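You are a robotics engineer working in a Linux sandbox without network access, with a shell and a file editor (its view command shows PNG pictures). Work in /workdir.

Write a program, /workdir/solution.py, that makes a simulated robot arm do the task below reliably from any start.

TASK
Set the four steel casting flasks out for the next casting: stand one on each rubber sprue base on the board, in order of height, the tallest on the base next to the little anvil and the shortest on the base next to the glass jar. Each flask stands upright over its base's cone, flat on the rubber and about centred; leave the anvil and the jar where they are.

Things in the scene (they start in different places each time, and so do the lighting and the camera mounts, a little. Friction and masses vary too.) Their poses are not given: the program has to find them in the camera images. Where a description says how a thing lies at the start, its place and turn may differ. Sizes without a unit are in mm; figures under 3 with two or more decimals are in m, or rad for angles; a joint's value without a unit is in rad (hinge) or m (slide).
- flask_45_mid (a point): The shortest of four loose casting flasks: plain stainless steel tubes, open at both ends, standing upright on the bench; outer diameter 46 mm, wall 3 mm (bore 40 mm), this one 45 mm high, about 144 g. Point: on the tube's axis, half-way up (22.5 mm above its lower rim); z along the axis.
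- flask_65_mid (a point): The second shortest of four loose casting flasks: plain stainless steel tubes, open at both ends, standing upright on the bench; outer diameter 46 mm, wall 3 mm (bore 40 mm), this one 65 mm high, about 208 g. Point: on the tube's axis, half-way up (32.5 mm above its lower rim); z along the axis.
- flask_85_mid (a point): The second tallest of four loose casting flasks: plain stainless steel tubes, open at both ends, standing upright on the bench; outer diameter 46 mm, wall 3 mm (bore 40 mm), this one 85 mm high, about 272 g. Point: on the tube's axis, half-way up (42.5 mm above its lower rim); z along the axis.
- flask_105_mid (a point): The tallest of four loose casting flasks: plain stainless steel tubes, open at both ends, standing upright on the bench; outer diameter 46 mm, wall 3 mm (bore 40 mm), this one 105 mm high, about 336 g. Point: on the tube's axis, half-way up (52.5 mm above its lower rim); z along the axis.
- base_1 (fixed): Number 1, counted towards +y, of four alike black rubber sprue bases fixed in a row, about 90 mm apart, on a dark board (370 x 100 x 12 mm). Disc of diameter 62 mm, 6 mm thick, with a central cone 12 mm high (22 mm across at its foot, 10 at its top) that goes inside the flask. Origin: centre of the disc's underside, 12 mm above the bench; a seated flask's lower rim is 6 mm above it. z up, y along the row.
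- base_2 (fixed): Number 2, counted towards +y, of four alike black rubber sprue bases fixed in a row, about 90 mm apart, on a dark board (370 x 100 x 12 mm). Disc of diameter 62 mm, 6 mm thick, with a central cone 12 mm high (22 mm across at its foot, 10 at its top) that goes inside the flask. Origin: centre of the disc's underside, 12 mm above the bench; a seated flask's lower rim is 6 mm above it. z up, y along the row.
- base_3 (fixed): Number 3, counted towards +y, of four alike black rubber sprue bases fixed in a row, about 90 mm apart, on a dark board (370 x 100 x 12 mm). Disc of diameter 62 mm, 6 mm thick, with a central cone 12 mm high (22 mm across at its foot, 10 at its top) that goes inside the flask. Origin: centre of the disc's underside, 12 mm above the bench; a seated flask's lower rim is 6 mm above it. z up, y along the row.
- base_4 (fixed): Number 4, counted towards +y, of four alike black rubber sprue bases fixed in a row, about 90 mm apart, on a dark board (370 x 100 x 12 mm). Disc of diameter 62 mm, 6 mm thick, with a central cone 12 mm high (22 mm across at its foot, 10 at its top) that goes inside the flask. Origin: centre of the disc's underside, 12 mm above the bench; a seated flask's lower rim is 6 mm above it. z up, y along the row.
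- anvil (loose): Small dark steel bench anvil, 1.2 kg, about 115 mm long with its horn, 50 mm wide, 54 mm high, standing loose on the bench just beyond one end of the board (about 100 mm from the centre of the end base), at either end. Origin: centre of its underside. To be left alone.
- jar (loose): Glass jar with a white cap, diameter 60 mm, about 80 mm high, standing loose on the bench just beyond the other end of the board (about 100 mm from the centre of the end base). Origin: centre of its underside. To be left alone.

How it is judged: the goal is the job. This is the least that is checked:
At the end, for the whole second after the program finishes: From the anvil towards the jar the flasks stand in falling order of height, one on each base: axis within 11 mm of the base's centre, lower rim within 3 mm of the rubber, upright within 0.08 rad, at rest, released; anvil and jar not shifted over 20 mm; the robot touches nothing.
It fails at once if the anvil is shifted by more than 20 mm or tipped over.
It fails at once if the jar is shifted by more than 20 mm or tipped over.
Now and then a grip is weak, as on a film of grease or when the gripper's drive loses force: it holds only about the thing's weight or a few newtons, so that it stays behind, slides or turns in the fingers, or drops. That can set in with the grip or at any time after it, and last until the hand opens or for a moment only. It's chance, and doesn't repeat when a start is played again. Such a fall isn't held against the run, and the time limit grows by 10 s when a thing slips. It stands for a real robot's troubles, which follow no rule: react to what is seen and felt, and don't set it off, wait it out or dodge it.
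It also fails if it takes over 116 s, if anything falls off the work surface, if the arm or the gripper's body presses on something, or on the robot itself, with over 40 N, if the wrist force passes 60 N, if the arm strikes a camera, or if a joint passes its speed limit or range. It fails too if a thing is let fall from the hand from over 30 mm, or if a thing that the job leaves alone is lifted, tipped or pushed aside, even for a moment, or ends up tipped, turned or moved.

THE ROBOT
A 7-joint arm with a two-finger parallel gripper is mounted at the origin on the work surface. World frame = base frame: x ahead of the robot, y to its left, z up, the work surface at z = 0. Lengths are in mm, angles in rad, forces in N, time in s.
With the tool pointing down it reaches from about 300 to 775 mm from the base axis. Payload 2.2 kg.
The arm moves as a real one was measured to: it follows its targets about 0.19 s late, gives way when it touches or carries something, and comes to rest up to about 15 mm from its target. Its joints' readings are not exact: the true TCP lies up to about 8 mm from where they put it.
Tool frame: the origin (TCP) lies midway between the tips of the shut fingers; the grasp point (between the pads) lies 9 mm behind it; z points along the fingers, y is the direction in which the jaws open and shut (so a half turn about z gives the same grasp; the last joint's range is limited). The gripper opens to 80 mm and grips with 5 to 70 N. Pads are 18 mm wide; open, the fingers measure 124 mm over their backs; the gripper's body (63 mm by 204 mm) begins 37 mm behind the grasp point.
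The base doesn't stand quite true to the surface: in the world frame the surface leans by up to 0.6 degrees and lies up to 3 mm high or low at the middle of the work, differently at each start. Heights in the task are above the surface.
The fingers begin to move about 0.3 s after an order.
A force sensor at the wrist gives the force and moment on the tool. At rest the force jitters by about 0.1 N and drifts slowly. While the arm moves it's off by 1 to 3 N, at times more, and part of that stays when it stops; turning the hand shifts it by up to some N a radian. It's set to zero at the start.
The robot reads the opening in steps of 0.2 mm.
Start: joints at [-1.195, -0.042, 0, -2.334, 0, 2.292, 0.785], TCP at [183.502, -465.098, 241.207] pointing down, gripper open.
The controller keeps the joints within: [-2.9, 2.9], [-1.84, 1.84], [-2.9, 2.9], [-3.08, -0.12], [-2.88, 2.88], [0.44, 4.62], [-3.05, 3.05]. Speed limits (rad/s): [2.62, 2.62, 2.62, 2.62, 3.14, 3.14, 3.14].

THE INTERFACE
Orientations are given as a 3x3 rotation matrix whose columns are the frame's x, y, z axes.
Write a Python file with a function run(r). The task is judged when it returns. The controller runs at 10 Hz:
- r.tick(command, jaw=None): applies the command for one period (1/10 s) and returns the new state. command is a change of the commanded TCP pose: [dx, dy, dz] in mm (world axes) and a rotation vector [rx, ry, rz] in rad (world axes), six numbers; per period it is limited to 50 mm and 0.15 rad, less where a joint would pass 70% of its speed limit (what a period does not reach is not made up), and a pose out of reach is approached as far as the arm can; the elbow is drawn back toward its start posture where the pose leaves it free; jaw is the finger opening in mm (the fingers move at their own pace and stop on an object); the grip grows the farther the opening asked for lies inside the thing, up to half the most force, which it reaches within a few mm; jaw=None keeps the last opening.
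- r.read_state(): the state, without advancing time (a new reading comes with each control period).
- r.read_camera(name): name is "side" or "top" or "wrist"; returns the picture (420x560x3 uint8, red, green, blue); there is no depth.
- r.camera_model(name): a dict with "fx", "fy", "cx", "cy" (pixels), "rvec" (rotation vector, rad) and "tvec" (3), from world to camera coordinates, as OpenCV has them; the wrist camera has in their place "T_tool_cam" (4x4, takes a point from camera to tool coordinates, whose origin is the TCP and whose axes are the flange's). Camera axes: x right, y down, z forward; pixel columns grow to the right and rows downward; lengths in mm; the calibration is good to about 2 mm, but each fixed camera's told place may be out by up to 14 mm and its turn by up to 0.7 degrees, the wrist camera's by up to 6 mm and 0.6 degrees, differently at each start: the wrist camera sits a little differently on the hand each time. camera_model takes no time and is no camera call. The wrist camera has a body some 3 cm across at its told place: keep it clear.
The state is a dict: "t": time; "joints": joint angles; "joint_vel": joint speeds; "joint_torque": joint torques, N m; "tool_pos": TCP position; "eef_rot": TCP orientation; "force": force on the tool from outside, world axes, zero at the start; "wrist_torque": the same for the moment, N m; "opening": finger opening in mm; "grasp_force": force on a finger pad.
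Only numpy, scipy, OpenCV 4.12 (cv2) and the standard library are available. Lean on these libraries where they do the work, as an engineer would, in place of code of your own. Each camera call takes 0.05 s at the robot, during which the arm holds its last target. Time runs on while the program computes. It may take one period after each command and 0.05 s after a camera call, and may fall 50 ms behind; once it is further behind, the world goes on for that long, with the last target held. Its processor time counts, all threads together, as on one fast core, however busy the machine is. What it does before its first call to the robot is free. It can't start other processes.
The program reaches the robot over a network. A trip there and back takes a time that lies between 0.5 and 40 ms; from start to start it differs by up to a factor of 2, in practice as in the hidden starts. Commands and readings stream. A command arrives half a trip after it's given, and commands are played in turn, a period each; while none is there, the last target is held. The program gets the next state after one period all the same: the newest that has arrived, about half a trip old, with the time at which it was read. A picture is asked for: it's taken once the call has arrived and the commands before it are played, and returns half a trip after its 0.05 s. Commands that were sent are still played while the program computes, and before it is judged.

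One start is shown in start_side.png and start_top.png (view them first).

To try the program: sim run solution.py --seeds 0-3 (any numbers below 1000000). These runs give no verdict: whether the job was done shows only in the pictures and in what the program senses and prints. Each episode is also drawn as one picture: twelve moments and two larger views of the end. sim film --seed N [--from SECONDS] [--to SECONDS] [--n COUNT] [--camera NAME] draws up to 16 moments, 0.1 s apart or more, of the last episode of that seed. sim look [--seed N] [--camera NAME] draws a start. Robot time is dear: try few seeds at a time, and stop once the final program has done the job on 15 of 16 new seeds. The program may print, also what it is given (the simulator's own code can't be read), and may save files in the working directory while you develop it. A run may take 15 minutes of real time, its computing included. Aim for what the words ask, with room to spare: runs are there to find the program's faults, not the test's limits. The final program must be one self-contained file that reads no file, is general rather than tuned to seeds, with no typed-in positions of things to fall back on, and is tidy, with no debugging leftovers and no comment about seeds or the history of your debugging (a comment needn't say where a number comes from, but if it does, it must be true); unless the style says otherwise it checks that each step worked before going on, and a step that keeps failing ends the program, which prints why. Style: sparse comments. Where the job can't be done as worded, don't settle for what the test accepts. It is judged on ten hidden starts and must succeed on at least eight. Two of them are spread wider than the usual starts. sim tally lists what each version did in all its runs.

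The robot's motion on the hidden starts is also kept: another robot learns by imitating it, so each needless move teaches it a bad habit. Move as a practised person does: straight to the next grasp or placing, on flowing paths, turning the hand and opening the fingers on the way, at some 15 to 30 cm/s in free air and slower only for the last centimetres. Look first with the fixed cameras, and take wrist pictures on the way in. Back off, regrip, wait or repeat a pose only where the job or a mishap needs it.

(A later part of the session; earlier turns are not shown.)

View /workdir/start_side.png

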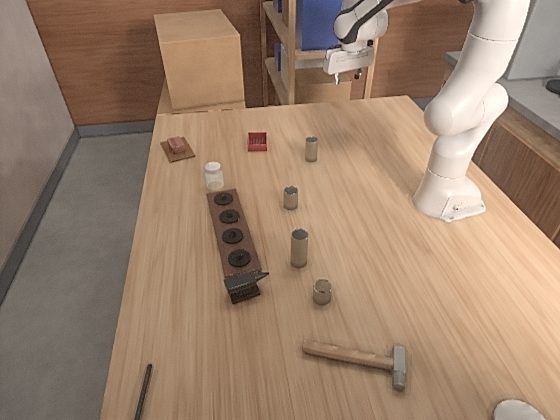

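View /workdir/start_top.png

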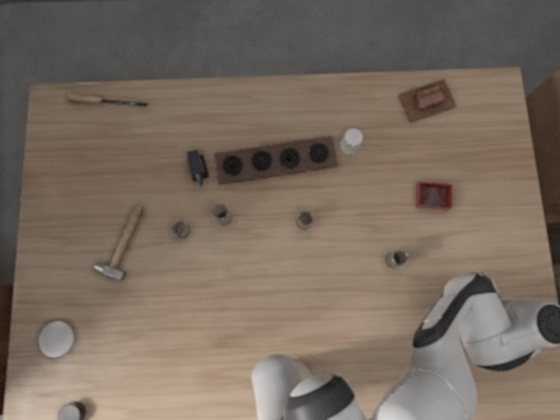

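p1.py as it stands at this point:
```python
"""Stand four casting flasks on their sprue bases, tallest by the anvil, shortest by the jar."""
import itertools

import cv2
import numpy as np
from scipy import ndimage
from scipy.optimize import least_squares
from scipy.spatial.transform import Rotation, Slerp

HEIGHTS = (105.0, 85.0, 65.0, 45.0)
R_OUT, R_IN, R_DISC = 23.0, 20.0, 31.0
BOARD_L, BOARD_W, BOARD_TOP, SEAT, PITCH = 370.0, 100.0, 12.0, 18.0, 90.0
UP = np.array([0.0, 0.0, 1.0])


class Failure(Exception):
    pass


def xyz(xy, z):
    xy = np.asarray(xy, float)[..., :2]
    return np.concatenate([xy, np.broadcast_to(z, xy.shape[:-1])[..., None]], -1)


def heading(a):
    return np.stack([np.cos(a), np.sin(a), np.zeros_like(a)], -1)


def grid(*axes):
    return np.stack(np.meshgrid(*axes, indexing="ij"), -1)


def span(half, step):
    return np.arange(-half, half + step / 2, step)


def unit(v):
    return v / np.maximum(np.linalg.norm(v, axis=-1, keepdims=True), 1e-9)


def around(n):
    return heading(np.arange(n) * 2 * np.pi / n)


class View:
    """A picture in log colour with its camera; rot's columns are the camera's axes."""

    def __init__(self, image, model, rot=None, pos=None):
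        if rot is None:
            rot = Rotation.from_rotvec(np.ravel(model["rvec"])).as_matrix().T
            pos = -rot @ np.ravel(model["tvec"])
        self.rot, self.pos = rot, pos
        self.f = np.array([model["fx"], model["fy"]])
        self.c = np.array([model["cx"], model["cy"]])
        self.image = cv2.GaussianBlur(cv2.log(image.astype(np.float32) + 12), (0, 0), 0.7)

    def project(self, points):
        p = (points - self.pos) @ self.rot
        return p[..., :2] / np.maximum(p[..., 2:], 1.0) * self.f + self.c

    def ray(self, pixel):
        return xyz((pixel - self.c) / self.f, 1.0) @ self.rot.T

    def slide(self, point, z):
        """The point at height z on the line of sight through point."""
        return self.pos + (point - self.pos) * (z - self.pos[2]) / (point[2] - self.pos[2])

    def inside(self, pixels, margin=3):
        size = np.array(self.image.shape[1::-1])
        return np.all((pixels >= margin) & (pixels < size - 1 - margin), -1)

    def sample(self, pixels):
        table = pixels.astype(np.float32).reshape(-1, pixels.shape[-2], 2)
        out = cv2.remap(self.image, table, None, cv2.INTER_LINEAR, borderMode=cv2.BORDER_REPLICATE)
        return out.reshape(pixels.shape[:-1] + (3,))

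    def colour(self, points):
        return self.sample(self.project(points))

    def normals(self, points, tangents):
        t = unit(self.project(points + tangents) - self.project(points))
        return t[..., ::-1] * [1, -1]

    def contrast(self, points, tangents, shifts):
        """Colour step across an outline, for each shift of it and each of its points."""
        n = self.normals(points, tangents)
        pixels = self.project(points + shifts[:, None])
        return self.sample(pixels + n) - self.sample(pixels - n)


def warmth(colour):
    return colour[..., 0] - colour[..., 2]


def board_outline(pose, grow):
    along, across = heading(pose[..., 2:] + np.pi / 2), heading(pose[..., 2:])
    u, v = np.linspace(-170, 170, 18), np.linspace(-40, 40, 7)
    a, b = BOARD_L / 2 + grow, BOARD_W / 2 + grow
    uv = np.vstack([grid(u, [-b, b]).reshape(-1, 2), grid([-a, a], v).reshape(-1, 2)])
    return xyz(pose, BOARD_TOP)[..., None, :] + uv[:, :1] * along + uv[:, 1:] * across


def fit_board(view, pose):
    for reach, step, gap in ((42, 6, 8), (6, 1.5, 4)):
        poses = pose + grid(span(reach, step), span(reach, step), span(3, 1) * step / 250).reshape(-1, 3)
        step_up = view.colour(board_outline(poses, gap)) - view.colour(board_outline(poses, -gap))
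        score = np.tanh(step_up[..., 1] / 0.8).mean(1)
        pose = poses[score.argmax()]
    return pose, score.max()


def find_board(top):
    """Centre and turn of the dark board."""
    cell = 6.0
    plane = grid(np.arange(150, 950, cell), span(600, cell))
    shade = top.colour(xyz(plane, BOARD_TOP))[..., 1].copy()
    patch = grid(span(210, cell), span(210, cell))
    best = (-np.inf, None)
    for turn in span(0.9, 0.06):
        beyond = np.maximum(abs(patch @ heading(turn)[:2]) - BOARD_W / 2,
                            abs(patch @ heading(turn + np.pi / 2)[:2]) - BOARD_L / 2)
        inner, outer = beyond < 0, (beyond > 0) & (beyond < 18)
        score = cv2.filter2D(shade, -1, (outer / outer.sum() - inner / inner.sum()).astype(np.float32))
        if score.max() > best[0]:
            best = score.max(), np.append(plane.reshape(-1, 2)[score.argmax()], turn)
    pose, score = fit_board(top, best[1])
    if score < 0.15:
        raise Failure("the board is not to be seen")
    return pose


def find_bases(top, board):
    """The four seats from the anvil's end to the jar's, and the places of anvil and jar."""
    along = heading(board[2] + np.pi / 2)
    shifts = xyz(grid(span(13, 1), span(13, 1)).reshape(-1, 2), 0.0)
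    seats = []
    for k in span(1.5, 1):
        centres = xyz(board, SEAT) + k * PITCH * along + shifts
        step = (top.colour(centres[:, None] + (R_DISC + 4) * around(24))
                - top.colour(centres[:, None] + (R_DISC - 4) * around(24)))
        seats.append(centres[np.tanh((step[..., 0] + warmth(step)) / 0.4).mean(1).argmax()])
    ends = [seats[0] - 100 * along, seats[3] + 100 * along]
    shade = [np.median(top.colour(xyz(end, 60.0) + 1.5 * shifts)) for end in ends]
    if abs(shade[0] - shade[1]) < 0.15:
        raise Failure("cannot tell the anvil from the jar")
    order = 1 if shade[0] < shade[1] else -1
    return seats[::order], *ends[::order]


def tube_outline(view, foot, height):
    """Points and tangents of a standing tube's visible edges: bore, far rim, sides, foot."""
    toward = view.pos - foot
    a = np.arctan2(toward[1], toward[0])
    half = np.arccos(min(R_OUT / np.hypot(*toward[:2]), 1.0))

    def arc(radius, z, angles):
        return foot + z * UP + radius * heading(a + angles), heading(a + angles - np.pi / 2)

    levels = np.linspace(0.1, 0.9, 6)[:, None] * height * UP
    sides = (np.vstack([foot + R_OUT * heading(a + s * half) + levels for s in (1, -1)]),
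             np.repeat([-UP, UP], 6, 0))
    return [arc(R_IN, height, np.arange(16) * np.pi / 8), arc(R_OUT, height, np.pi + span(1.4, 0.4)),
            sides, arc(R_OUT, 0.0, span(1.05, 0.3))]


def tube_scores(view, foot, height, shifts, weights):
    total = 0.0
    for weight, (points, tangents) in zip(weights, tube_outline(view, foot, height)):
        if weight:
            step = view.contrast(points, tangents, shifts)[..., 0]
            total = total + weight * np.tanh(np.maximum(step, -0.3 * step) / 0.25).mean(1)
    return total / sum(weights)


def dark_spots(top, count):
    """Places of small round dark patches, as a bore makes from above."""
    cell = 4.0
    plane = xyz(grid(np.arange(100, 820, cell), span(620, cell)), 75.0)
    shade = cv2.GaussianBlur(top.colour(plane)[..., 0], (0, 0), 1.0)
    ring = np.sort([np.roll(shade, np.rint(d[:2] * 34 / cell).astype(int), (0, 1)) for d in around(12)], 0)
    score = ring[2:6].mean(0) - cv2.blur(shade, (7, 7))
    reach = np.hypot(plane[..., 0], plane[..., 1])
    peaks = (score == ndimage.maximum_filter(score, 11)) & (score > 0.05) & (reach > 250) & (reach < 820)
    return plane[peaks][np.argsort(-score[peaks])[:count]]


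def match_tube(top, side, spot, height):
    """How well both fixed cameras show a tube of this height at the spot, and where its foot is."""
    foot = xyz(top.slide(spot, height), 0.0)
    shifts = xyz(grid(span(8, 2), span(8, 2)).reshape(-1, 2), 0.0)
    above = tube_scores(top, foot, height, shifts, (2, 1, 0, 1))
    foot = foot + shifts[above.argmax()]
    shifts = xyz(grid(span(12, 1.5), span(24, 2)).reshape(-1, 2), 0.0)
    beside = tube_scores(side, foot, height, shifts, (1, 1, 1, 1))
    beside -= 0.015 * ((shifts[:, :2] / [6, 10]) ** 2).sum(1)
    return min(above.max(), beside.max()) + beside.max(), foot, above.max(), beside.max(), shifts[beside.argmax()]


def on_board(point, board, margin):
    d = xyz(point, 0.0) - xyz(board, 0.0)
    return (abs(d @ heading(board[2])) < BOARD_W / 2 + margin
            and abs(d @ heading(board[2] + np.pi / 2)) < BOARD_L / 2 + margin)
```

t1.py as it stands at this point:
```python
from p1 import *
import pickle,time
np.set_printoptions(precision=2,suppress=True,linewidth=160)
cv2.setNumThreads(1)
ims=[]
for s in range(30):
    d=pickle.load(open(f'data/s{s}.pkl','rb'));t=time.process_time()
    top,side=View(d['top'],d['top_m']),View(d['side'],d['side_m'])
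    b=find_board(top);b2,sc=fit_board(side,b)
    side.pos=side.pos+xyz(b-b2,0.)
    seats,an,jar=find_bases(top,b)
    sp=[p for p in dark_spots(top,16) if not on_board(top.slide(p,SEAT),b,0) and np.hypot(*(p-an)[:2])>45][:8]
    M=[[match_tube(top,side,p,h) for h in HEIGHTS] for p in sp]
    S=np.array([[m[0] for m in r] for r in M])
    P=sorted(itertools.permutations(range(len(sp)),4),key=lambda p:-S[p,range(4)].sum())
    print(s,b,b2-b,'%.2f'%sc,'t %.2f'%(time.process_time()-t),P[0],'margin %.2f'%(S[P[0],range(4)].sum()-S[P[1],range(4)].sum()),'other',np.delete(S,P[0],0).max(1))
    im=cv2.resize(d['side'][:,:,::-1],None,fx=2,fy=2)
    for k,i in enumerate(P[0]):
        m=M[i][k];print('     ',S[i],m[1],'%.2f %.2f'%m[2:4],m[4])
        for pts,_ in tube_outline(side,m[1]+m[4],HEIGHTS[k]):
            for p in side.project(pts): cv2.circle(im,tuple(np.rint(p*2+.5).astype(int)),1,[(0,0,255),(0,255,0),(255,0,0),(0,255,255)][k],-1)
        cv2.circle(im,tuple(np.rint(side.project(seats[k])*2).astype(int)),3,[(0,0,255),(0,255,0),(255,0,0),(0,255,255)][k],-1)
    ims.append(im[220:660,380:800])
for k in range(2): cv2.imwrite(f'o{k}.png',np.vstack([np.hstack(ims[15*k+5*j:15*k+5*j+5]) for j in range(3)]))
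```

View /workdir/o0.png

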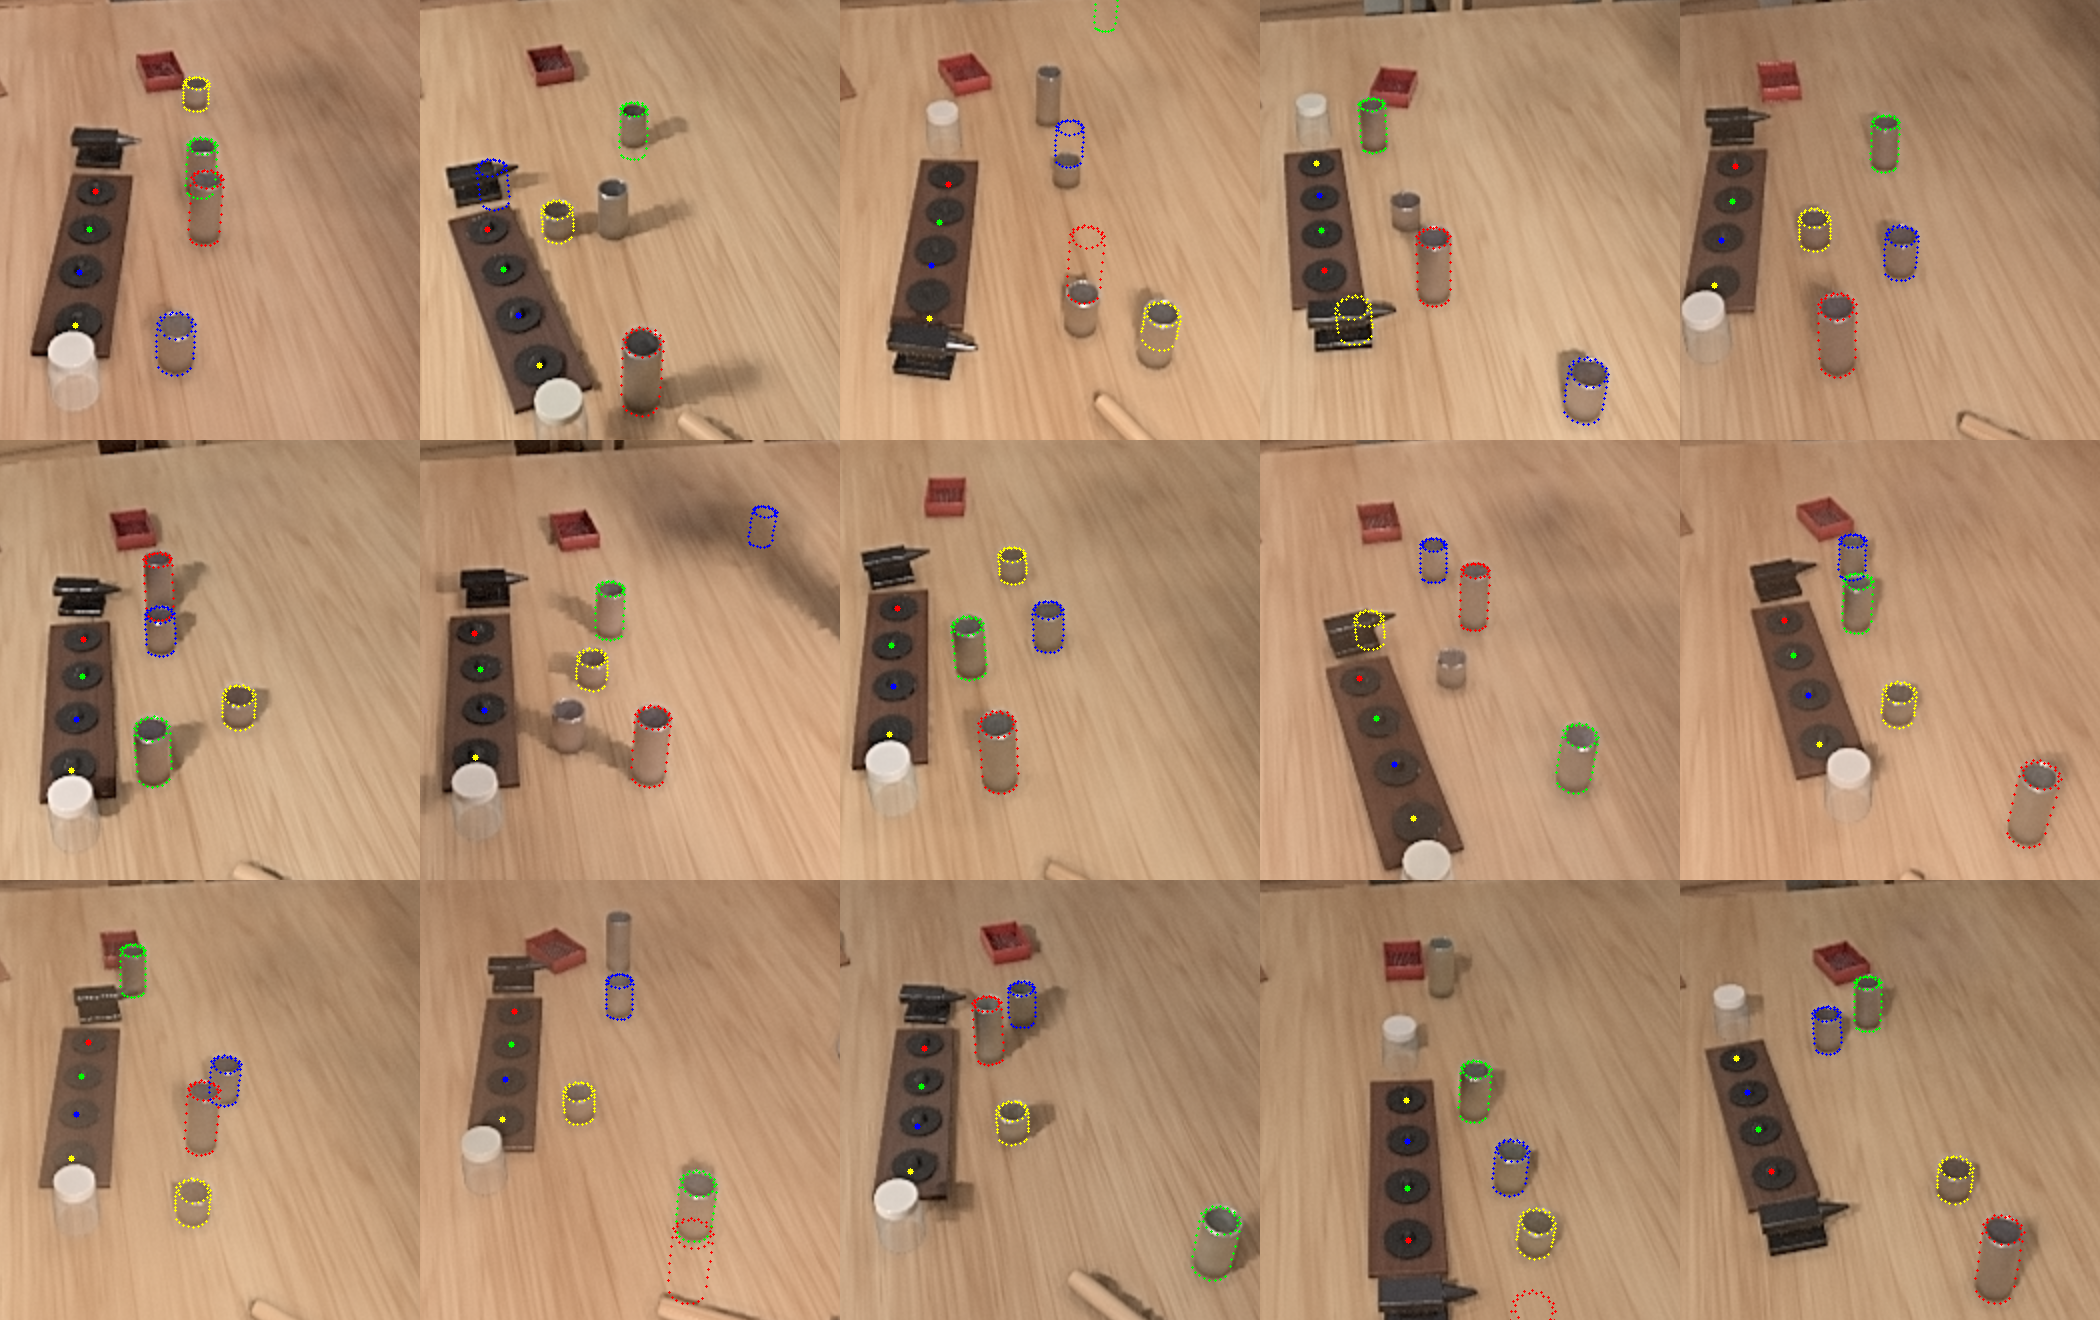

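```bash
cd /workdir; python3 - <<'E'
s=open('p1.py').read()
a=s.index('def board_outline');b=s.index('def tube_outline')
s=s[:a]+'''def disc_scores(view, centres, gap=4.0):
    """How well each centre is ringed by the step from black rubber to brown board."""
    step = (view.colour(centres[..., None, :] + (R_DISC + gap) * around(20) - 3 * UP)
            - view.colour(centres[..., None, :] + (R_DISC - gap) * around(20) - 3 * UP))
    return np.tanh((step[..., 0] + warmth(step)) / 0.4).mean(-1)


def find_board(top):
    """Centre and turn of the dark board, by its outline and its row of discs."""
    cell = 6.0
    plane = grid(np.arange(150, 950, cell), span(600, cell))
    colour = top.colour(xyz(plane, BOARD_TOP))
    shade, tint = colour[..., 1].copy(), warmth(colour)
    patch = grid(span(210, cell), span(210, cell))
    best = (-np.inf, None)

    def step(image, outer, inner):
        return cv2.filter2D(image, -1, (outer / outer.sum() - inner / inner.sum()).astype(np.float32))

    for turn in span(0.9, 0.04):
        u, v = patch @ heading(turn + np.pi / 2)[:2], patch @ heading(turn)[:2]
        beyond = np.maximum(abs(v) - BOARD_W / 2, abs(u) - BOARD_L / 2)
        disc = (np.hypot(u % PITCH - PITCH / 2, v) < R_DISC) & (beyond < 0)
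        score = (step(shade, (beyond > 0) & (beyond < 18), beyond < 0)
                 + 3 * step(tint, (beyond < 0) & ~disc, disc))
        if score.max() > best[0]:
            best = score.max(), np.append(plane.reshape(-1, 2)[score.argmax()], turn)
    if best[0] < 0.4:
        raise Failure("the board is not to be seen")
    return best[1]


def find_bases(top, board):
    """The four seats from the anvil's end to the jar's, and the places of anvil and jar."""
    along = heading(board[2] + np.pi / 2)
    seats = []
    for k in span(1.5, 1):
        centres = xyz(board, SEAT) + k * PITCH * along + shifts_xy(15, 1)
        seats.append(centres[disc_scores(top, centres).argmax()])
    ends = [seats[0] - 100 * along, seats[3] + 100 * along]
    shade = [np.median(top.colour(xyz(end, 60.0) + shifts_xy(20, 4))) for end in ends]
    if abs(shade[0] - shade[1]) < 0.15:
        raise Failure("cannot tell the anvil from the jar")
    order = 1 if shade[0] < shade[1] else -1
    return np.array(seats[::order]), *ends[::order]


def register(side, seats):
    """Shift the side camera so that it sees the bases where the top camera does."""
    shift = np.zeros(3)
    for reach, step, gap in ((44, 4, 6), (5, 1, 4)):
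        shifts = shift + shifts_xy(reach, step)
        shift = shifts[disc_scores(side, seats + shifts[:, None], gap).mean(1).argmax()]
    side.pos = side.pos - shift
    return shift


'''+s[b:]
s=s.replace('''def unit(v)''','''def shifts_xy(half, step):
    return xyz(grid(span(half, step), span(half, step)).reshape(-1, 2), 0.0)


def unit(v)''')
s=s[:s.index('def match_tube')]+'''def match_tube(top, side, spot, height):
    """How well both fixed cameras show a tube of this height at the spot, and where its foot is."""
    foot = xyz(top.slide(spot, height), 0.0)
    shifts = shifts_xy(10, 2)
    above = tube_scores(top, foot, height, shifts, (2, 1, 0, 1))
    foot = foot + shifts[above.argmax()]
    if above.max() < 0.3:
        return 0.0, foot
    shifts = shifts_xy(12, 1.5) * [1, 1.5, 1]
    beside = tube_scores(side, foot, height, shifts, (1, 1, 1, 1))
    beside -= 0.015 * ((shifts[:, :2] / [6, 8]) ** 2).sum(1)
    # Steel mirrors the bench, so its wall is neither black nor red.
    wall = np.median(side.colour(foot + shifts[beside.argmax()] + 10 * UP + 10 * around(8)), 0)
    bench = np.percentile(side.colour(foot + 70 * around(16)), 70, 0)
    odd = max(bench[1] - wall[1] - 0.75, 0) + max((wall - bench) @ [1, -1, 0] - 0.15, 0) * 2
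    return min(above.max(), beside.max()) + beside.max() - 2 * odd, foot


def within(point, centre, turn, across, along):
    d = xyz(point, 0.0) - xyz(centre, 0.0)
    return (abs(d @ heading(turn)) < across) & (abs(d @ heading(turn + np.pi / 2)) < along)


def find_flasks(top, side, board, anvil):
    """Feet of the four flasks, tallest first."""
    spots = [s for s in dark_spots(top, 40)
             if not within(top.slide(s, SEAT), board, board[2], BOARD_W / 2, BOARD_L / 2)
             and not within(top.slide(s, 50.0), anvil, board[2], 60, 40)]
    matches = [[match_tube(top, side, s, h) for h in HEIGHTS] for s in spots]
    scores = np.array([[m[0] for m in row] for row in matches]).reshape(-1, len(HEIGHTS))
    ranks, chosen = linear_sum_assignment(scores.T, maximize=True)
    DBG.update(scores=scores,chosen=chosen)  #DBG
    if len(chosen) < len(HEIGHTS) or scores[chosen, ranks].min() < 0.5:
        raise Failure("cannot make out all four flasks")
    return np.array([matches[i][k][1] for k, i in zip(ranks, chosen)])
'''
s=s.replace('import least_squares','import least_squares, linear_sum_assignment').replace('UP = np','DBG={}  #DBG\nUP = np')
open('p1.py','w').write(s)
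E
cat > t1.py <<'E'
from p1 import *
import pickle,time,itertools
np.set_printoptions(precision=2,suppress=True,linewidth=160)
cv2.setNumThreads(1)
ims=[]
for s in range(30):
    d=pickle.load(open(f'data/s{s}.pkl','rb'));t=time.process_time()
    top,side=View(d['top'],d['top_m']),View(d['side'],d['side_m'])
    b=find_board(top)
    seats,an,jar=find_bases(top,b);sh=register(side,seats)
    F=find_flasks(top,side,b,an);t=time.process_time()-t
    S=DBG['scores'];c=DBG['chosen'];S2=S[np.argsort(-S.max(1))[:6]]
    P=sorted([S2[p,range(4)].sum() for p in itertools.permutations(range(6),4)])
    print(s,b,sh,'t %.2f'%t,c,len(S),S[c,range(4)],'margin %.2f'%(P[-1]-P[-2]),'other %.2f'%np.delete(S,c,0).max())
    im=cv2.resize(d['side'][:,:,::-1],None,fx=2,fy=2)
    for k in range(4):
        for pts,_ in tube_outline(side,F[k],HEIGHTS[k]):
            for p in side.project(pts): cv2.circle(im,tuple(np.rint(p*2+.5).astype(int)),1,[(0,0,255),(0,255,0),(255,0,0),(0,255,255)][k],-1)
        cv2.circle(im,tuple(np.rint(side.project(seats[k])*2).astype(int)),3,[(0,0,255),(0,255,0),(255,0,0),(0,255,255)][k],-1)
    ims.append(im[220:660,380:800])
for k in range(2): cv2.imwrite(f'o{k}.png',np.vstack([np.hstack(ims[15*k+5*j:15*k+5*j+5]) for j in range(3)]))
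E
OMP_NUM_THREADS=1 python3 t1.py
```

View /workdir/o1.png

```text
0 [660.    48.    -0.18] [-13.  13.   0.] t 0.32 [0 2 1 7] 25 [1.23 1.21 1.18 1.3 ] margin 0.60 other 0.37
1 [630.   156.     0.18] [ 11. -15.   0.] t 0.34 [4 7 0 3] 30 [1.42 1.42 1.56 1.49] margin 0.81 other 0.65
2 [654.     6.    -0.18] [ 2. 21.  0.] t 0.34 [8 0 1 3] 29 [1.43 1.12 1.15 1.5 ] margin 0.66 other 0.56
3 [672.   -66.     0.02] [-1.  7.  0.] t 0.36 [1 3 0 9] 29 [1.5  1.51 1.3  1.48] margin 0.72 other 0.59
4 [666.   -60.    -0.18] [15. 10.  0.] t 0.37 [3 0 1 4] 32 [1.16 1.42 1.39 1.4 ] margin 0.59 other 0.80
5 [648.   30.   -0.1] [5. 9. 0.] t 0.33 [2 5 0 1] 27 [1.54 1.42 1.29 1.48] margin 0.61 other 0.67
6 [666.     0.    -0.06] [ 2. 10.  0.] t 0.30 [ 3  2 10  6] 30 [1.41 1.32 1.2  1.28] margin 0.69 other 0.52
7 [678.    0.   -0.1] [4. 6. 0.] t 0.30 [7 0 2 4] 26 [1.4  1.59 1.49 1.48] margin 1.11 other 0.36
8 [612.   144.     0.14] [-9. -9.  0.] t 0.31 [2 1 6 7] 22 [1.35 1.26 1.31 1.18] margin 0.84 other 0.33
9 [618.   30.    0.1] [-6. 29.  0.] t 0.33 [2 0 4 1] 27 [0.96 1.08 0.98 1.32] margin 0.12 other 0.87
10 [654.   -42.    -0.14] [ 2. 21.  0.] t 0.30 [1 6 7 4] 28 [1.12 1.08 1.23 1.03] margin 0.38 other 0.65
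11 [588.   -90.    -0.18] [32. -5.  0.] t 0.34 [13  0  2  4] 28 [1.27 1.16 1.24 1.25] margin 0.37 other 0.88
12 [660.    18.    -0.14] [ 6. -7.  0.] t 0.32 [3 0 5 1] 27 [1.23 1.16 1.32 1.21] margin 0.72 other 0.49
13 [582.  120.   -0.1] [-21. -14.   0.] t 0.31 [13  0  1  2] 28 [1.21 1.34 1.31 1.31] margin 0.81 other 0.50
14 [660.   -12.     0.14] [ 13. -12.   0.] t 0.33 [1 3 0 2] 28 [1.31 1.37 1.54 1.43] margin 0.50 other 0.94
15 [564.   -12.    -0.18] [-3.  9.  0.] t 0.29 [8 1 3 0] 23 [1.1  1.24 1.22 1.16] margin 0.74 other 0.48
16 [612.     6.    -0.06] [19. -3.  0.] t 0.34 [5 0 1 2] 25 [1.41 1.31 1.33 1.53] margin 0.57 other 0.96
17 [ 594.   -144.     -0.06] [ 14. -27.   0.] t 0.28 [3 2 0 6] 20 [1.29 1.36 1.4  1.17] margin 0.62 other 0.19
18 [672.    30.    -0.18] [-1. 14.  0.] t 0.33 [2 0 4 1] 27 [1.49 1.   1.41 1.33] margin 0.52 other 0.59
19 [630.   114.    -0.18] [  6. -12.   0.] t 0.32 [2 6 0 1] 25 [1.29 1.18 1.42 1.54] margin 0.72 other 0.46
20 [594.   102.     0.02] [14.  8.  0.] t 0.33 [ 1  2  0 12] 27 [1.05 1.17 1.09 1.09] margin 0.57 other 0.53
21 [600.   -54.    -0.18] [-25.   3.   0.] t 0.32 [5 1 4 3] 30 [1.37 1.4  1.52 1.51] margin 0.61 other 0.91
22 [612.    54.     0.06] [-2.  8.  0.] t 0.33 [2 1 3 5] 27 [1.33 1.25 1.38 1.26] margin 0.58 other 0.68
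23 [660.   -48.    -0.14] [1. 9. 0.] t 0.31 [4 1 0 5] 27 [1.42 1.35 1.43 1.37] margin 0.79 other 0.39
24 [672.   -36.     0.02] [ 19. -26.   0.] t 0.31 [6 0 5 7] 24 [1.09 1.31 1.39 1.28] margin 0.68 other 0.52
25 [630.    36.    -0.06] [10. 13.  0.] t 0.32 [2 0 1 3] 27 [1.32 1.41 1.41 1.29] margin 0.91 other 0.38
26 [552.    90.     0.06] [24. 10.  0.] t 0.35 [0 1 2 8] 24 [1.42 1.49 1.4  1.42] margin 0.78 other 0.52
27 [678.    36.    -0.06] [-23.  11.   0.] t 0.28 [6 3 5 7] 23 [1.31 1.29 1.02 1.23] margin 0.69 other 0.34
28 [642.   -30.    -0.18] [-1. -9.  0.] t 0.30 [ 6  5  7 14] 27 [1.16 1.27 1.25 0.84] margin 0.01 other 0.83
29 [660.  -72.   -0.1] [-1. 20.  0.] t 0.31 [1 0 3 6] 26 [1.23 1.12 0.97 1.22] margin 0.16 other 0.81
```

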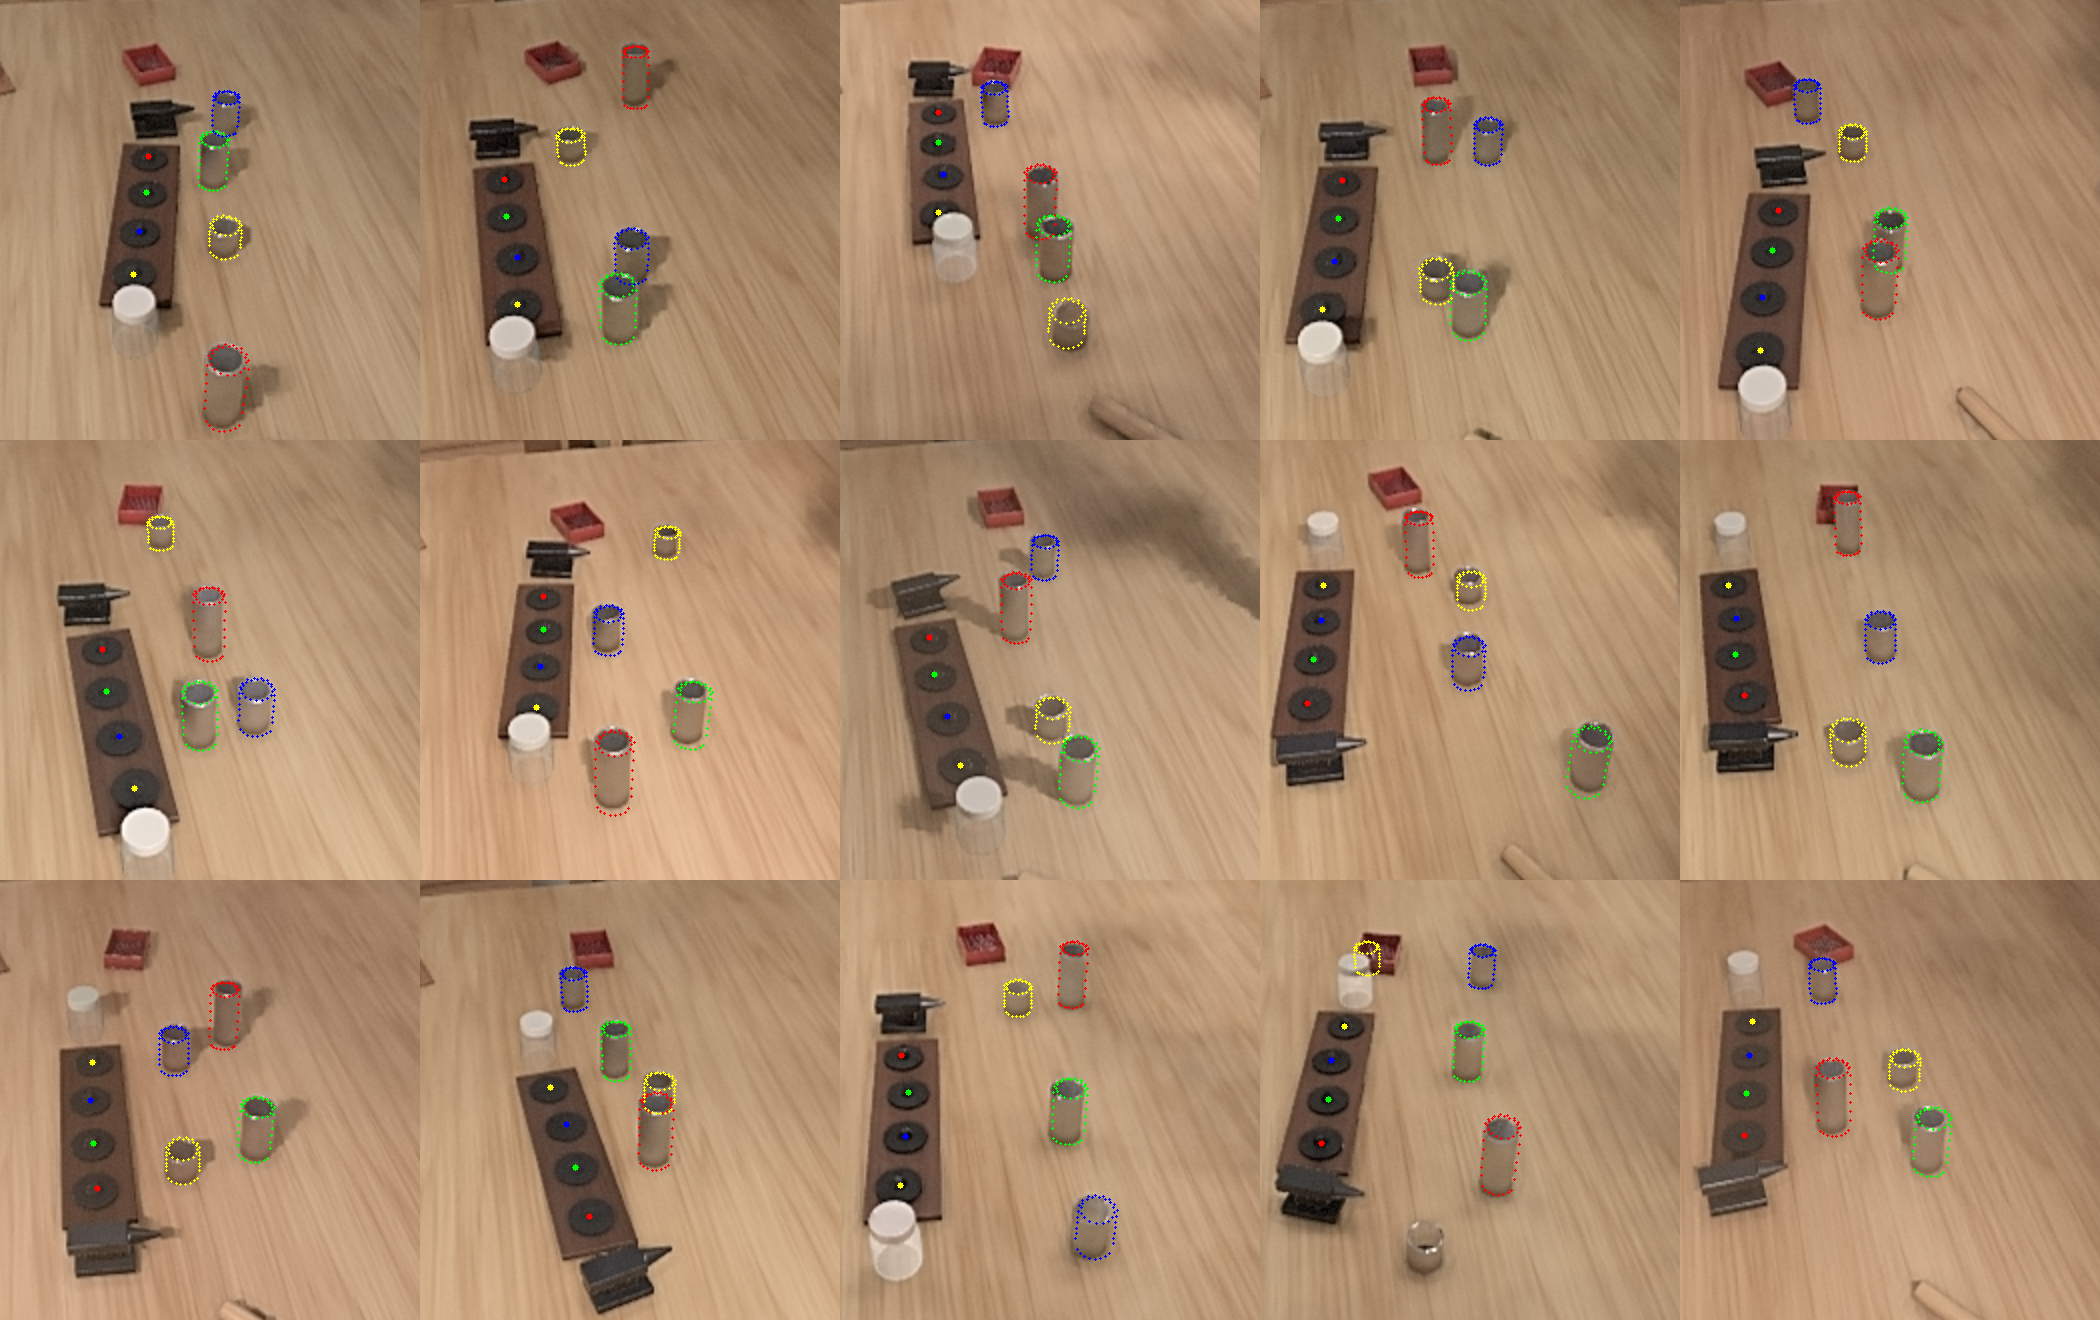

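```bash
cd /workdir; cat > t2.py <<'E'
from p1 import *
import pickle
np.set_printoptions(precision=2,suppress=True,linewidth=160)
rows=[]
for s in (28,9,29,14,16,21):
    d=pickle.load(open(f'data/s{s}.pkl','rb'))
    top,side=View(d['top'],d['top_m']),View(d['side'],d['side_m'])
    b=find_board(top);seats,an,jar=find_bases(top,b);sh=register(side,seats)
    im=cv2.resize(d['top'][:,:,::-1],None,fx=3,fy=3,interpolation=cv2.INTER_CUBIC)
    for p in dark_spots(top,40):
        sc=np.array([match_tube(top,side,p,h)[0] for h in HEIGHTS])
        q=tuple(np.rint(top.project(p)*3+1).astype(int))
        cv2.circle(im,q,2,(0,255,0),-1);cv2.putText(im,'%.2f'%sc.max(),(q[0]+20,q[1]-20),0,.5,(255,255,0))
    rows.append(im[330:780,420:1400])
cv2.imwrite('z.png',np.vstack([np.hstack(rows[i:i+2]) for i in (0,2,4)]))
E
python3 t2.py
```

View /workdir/z.png

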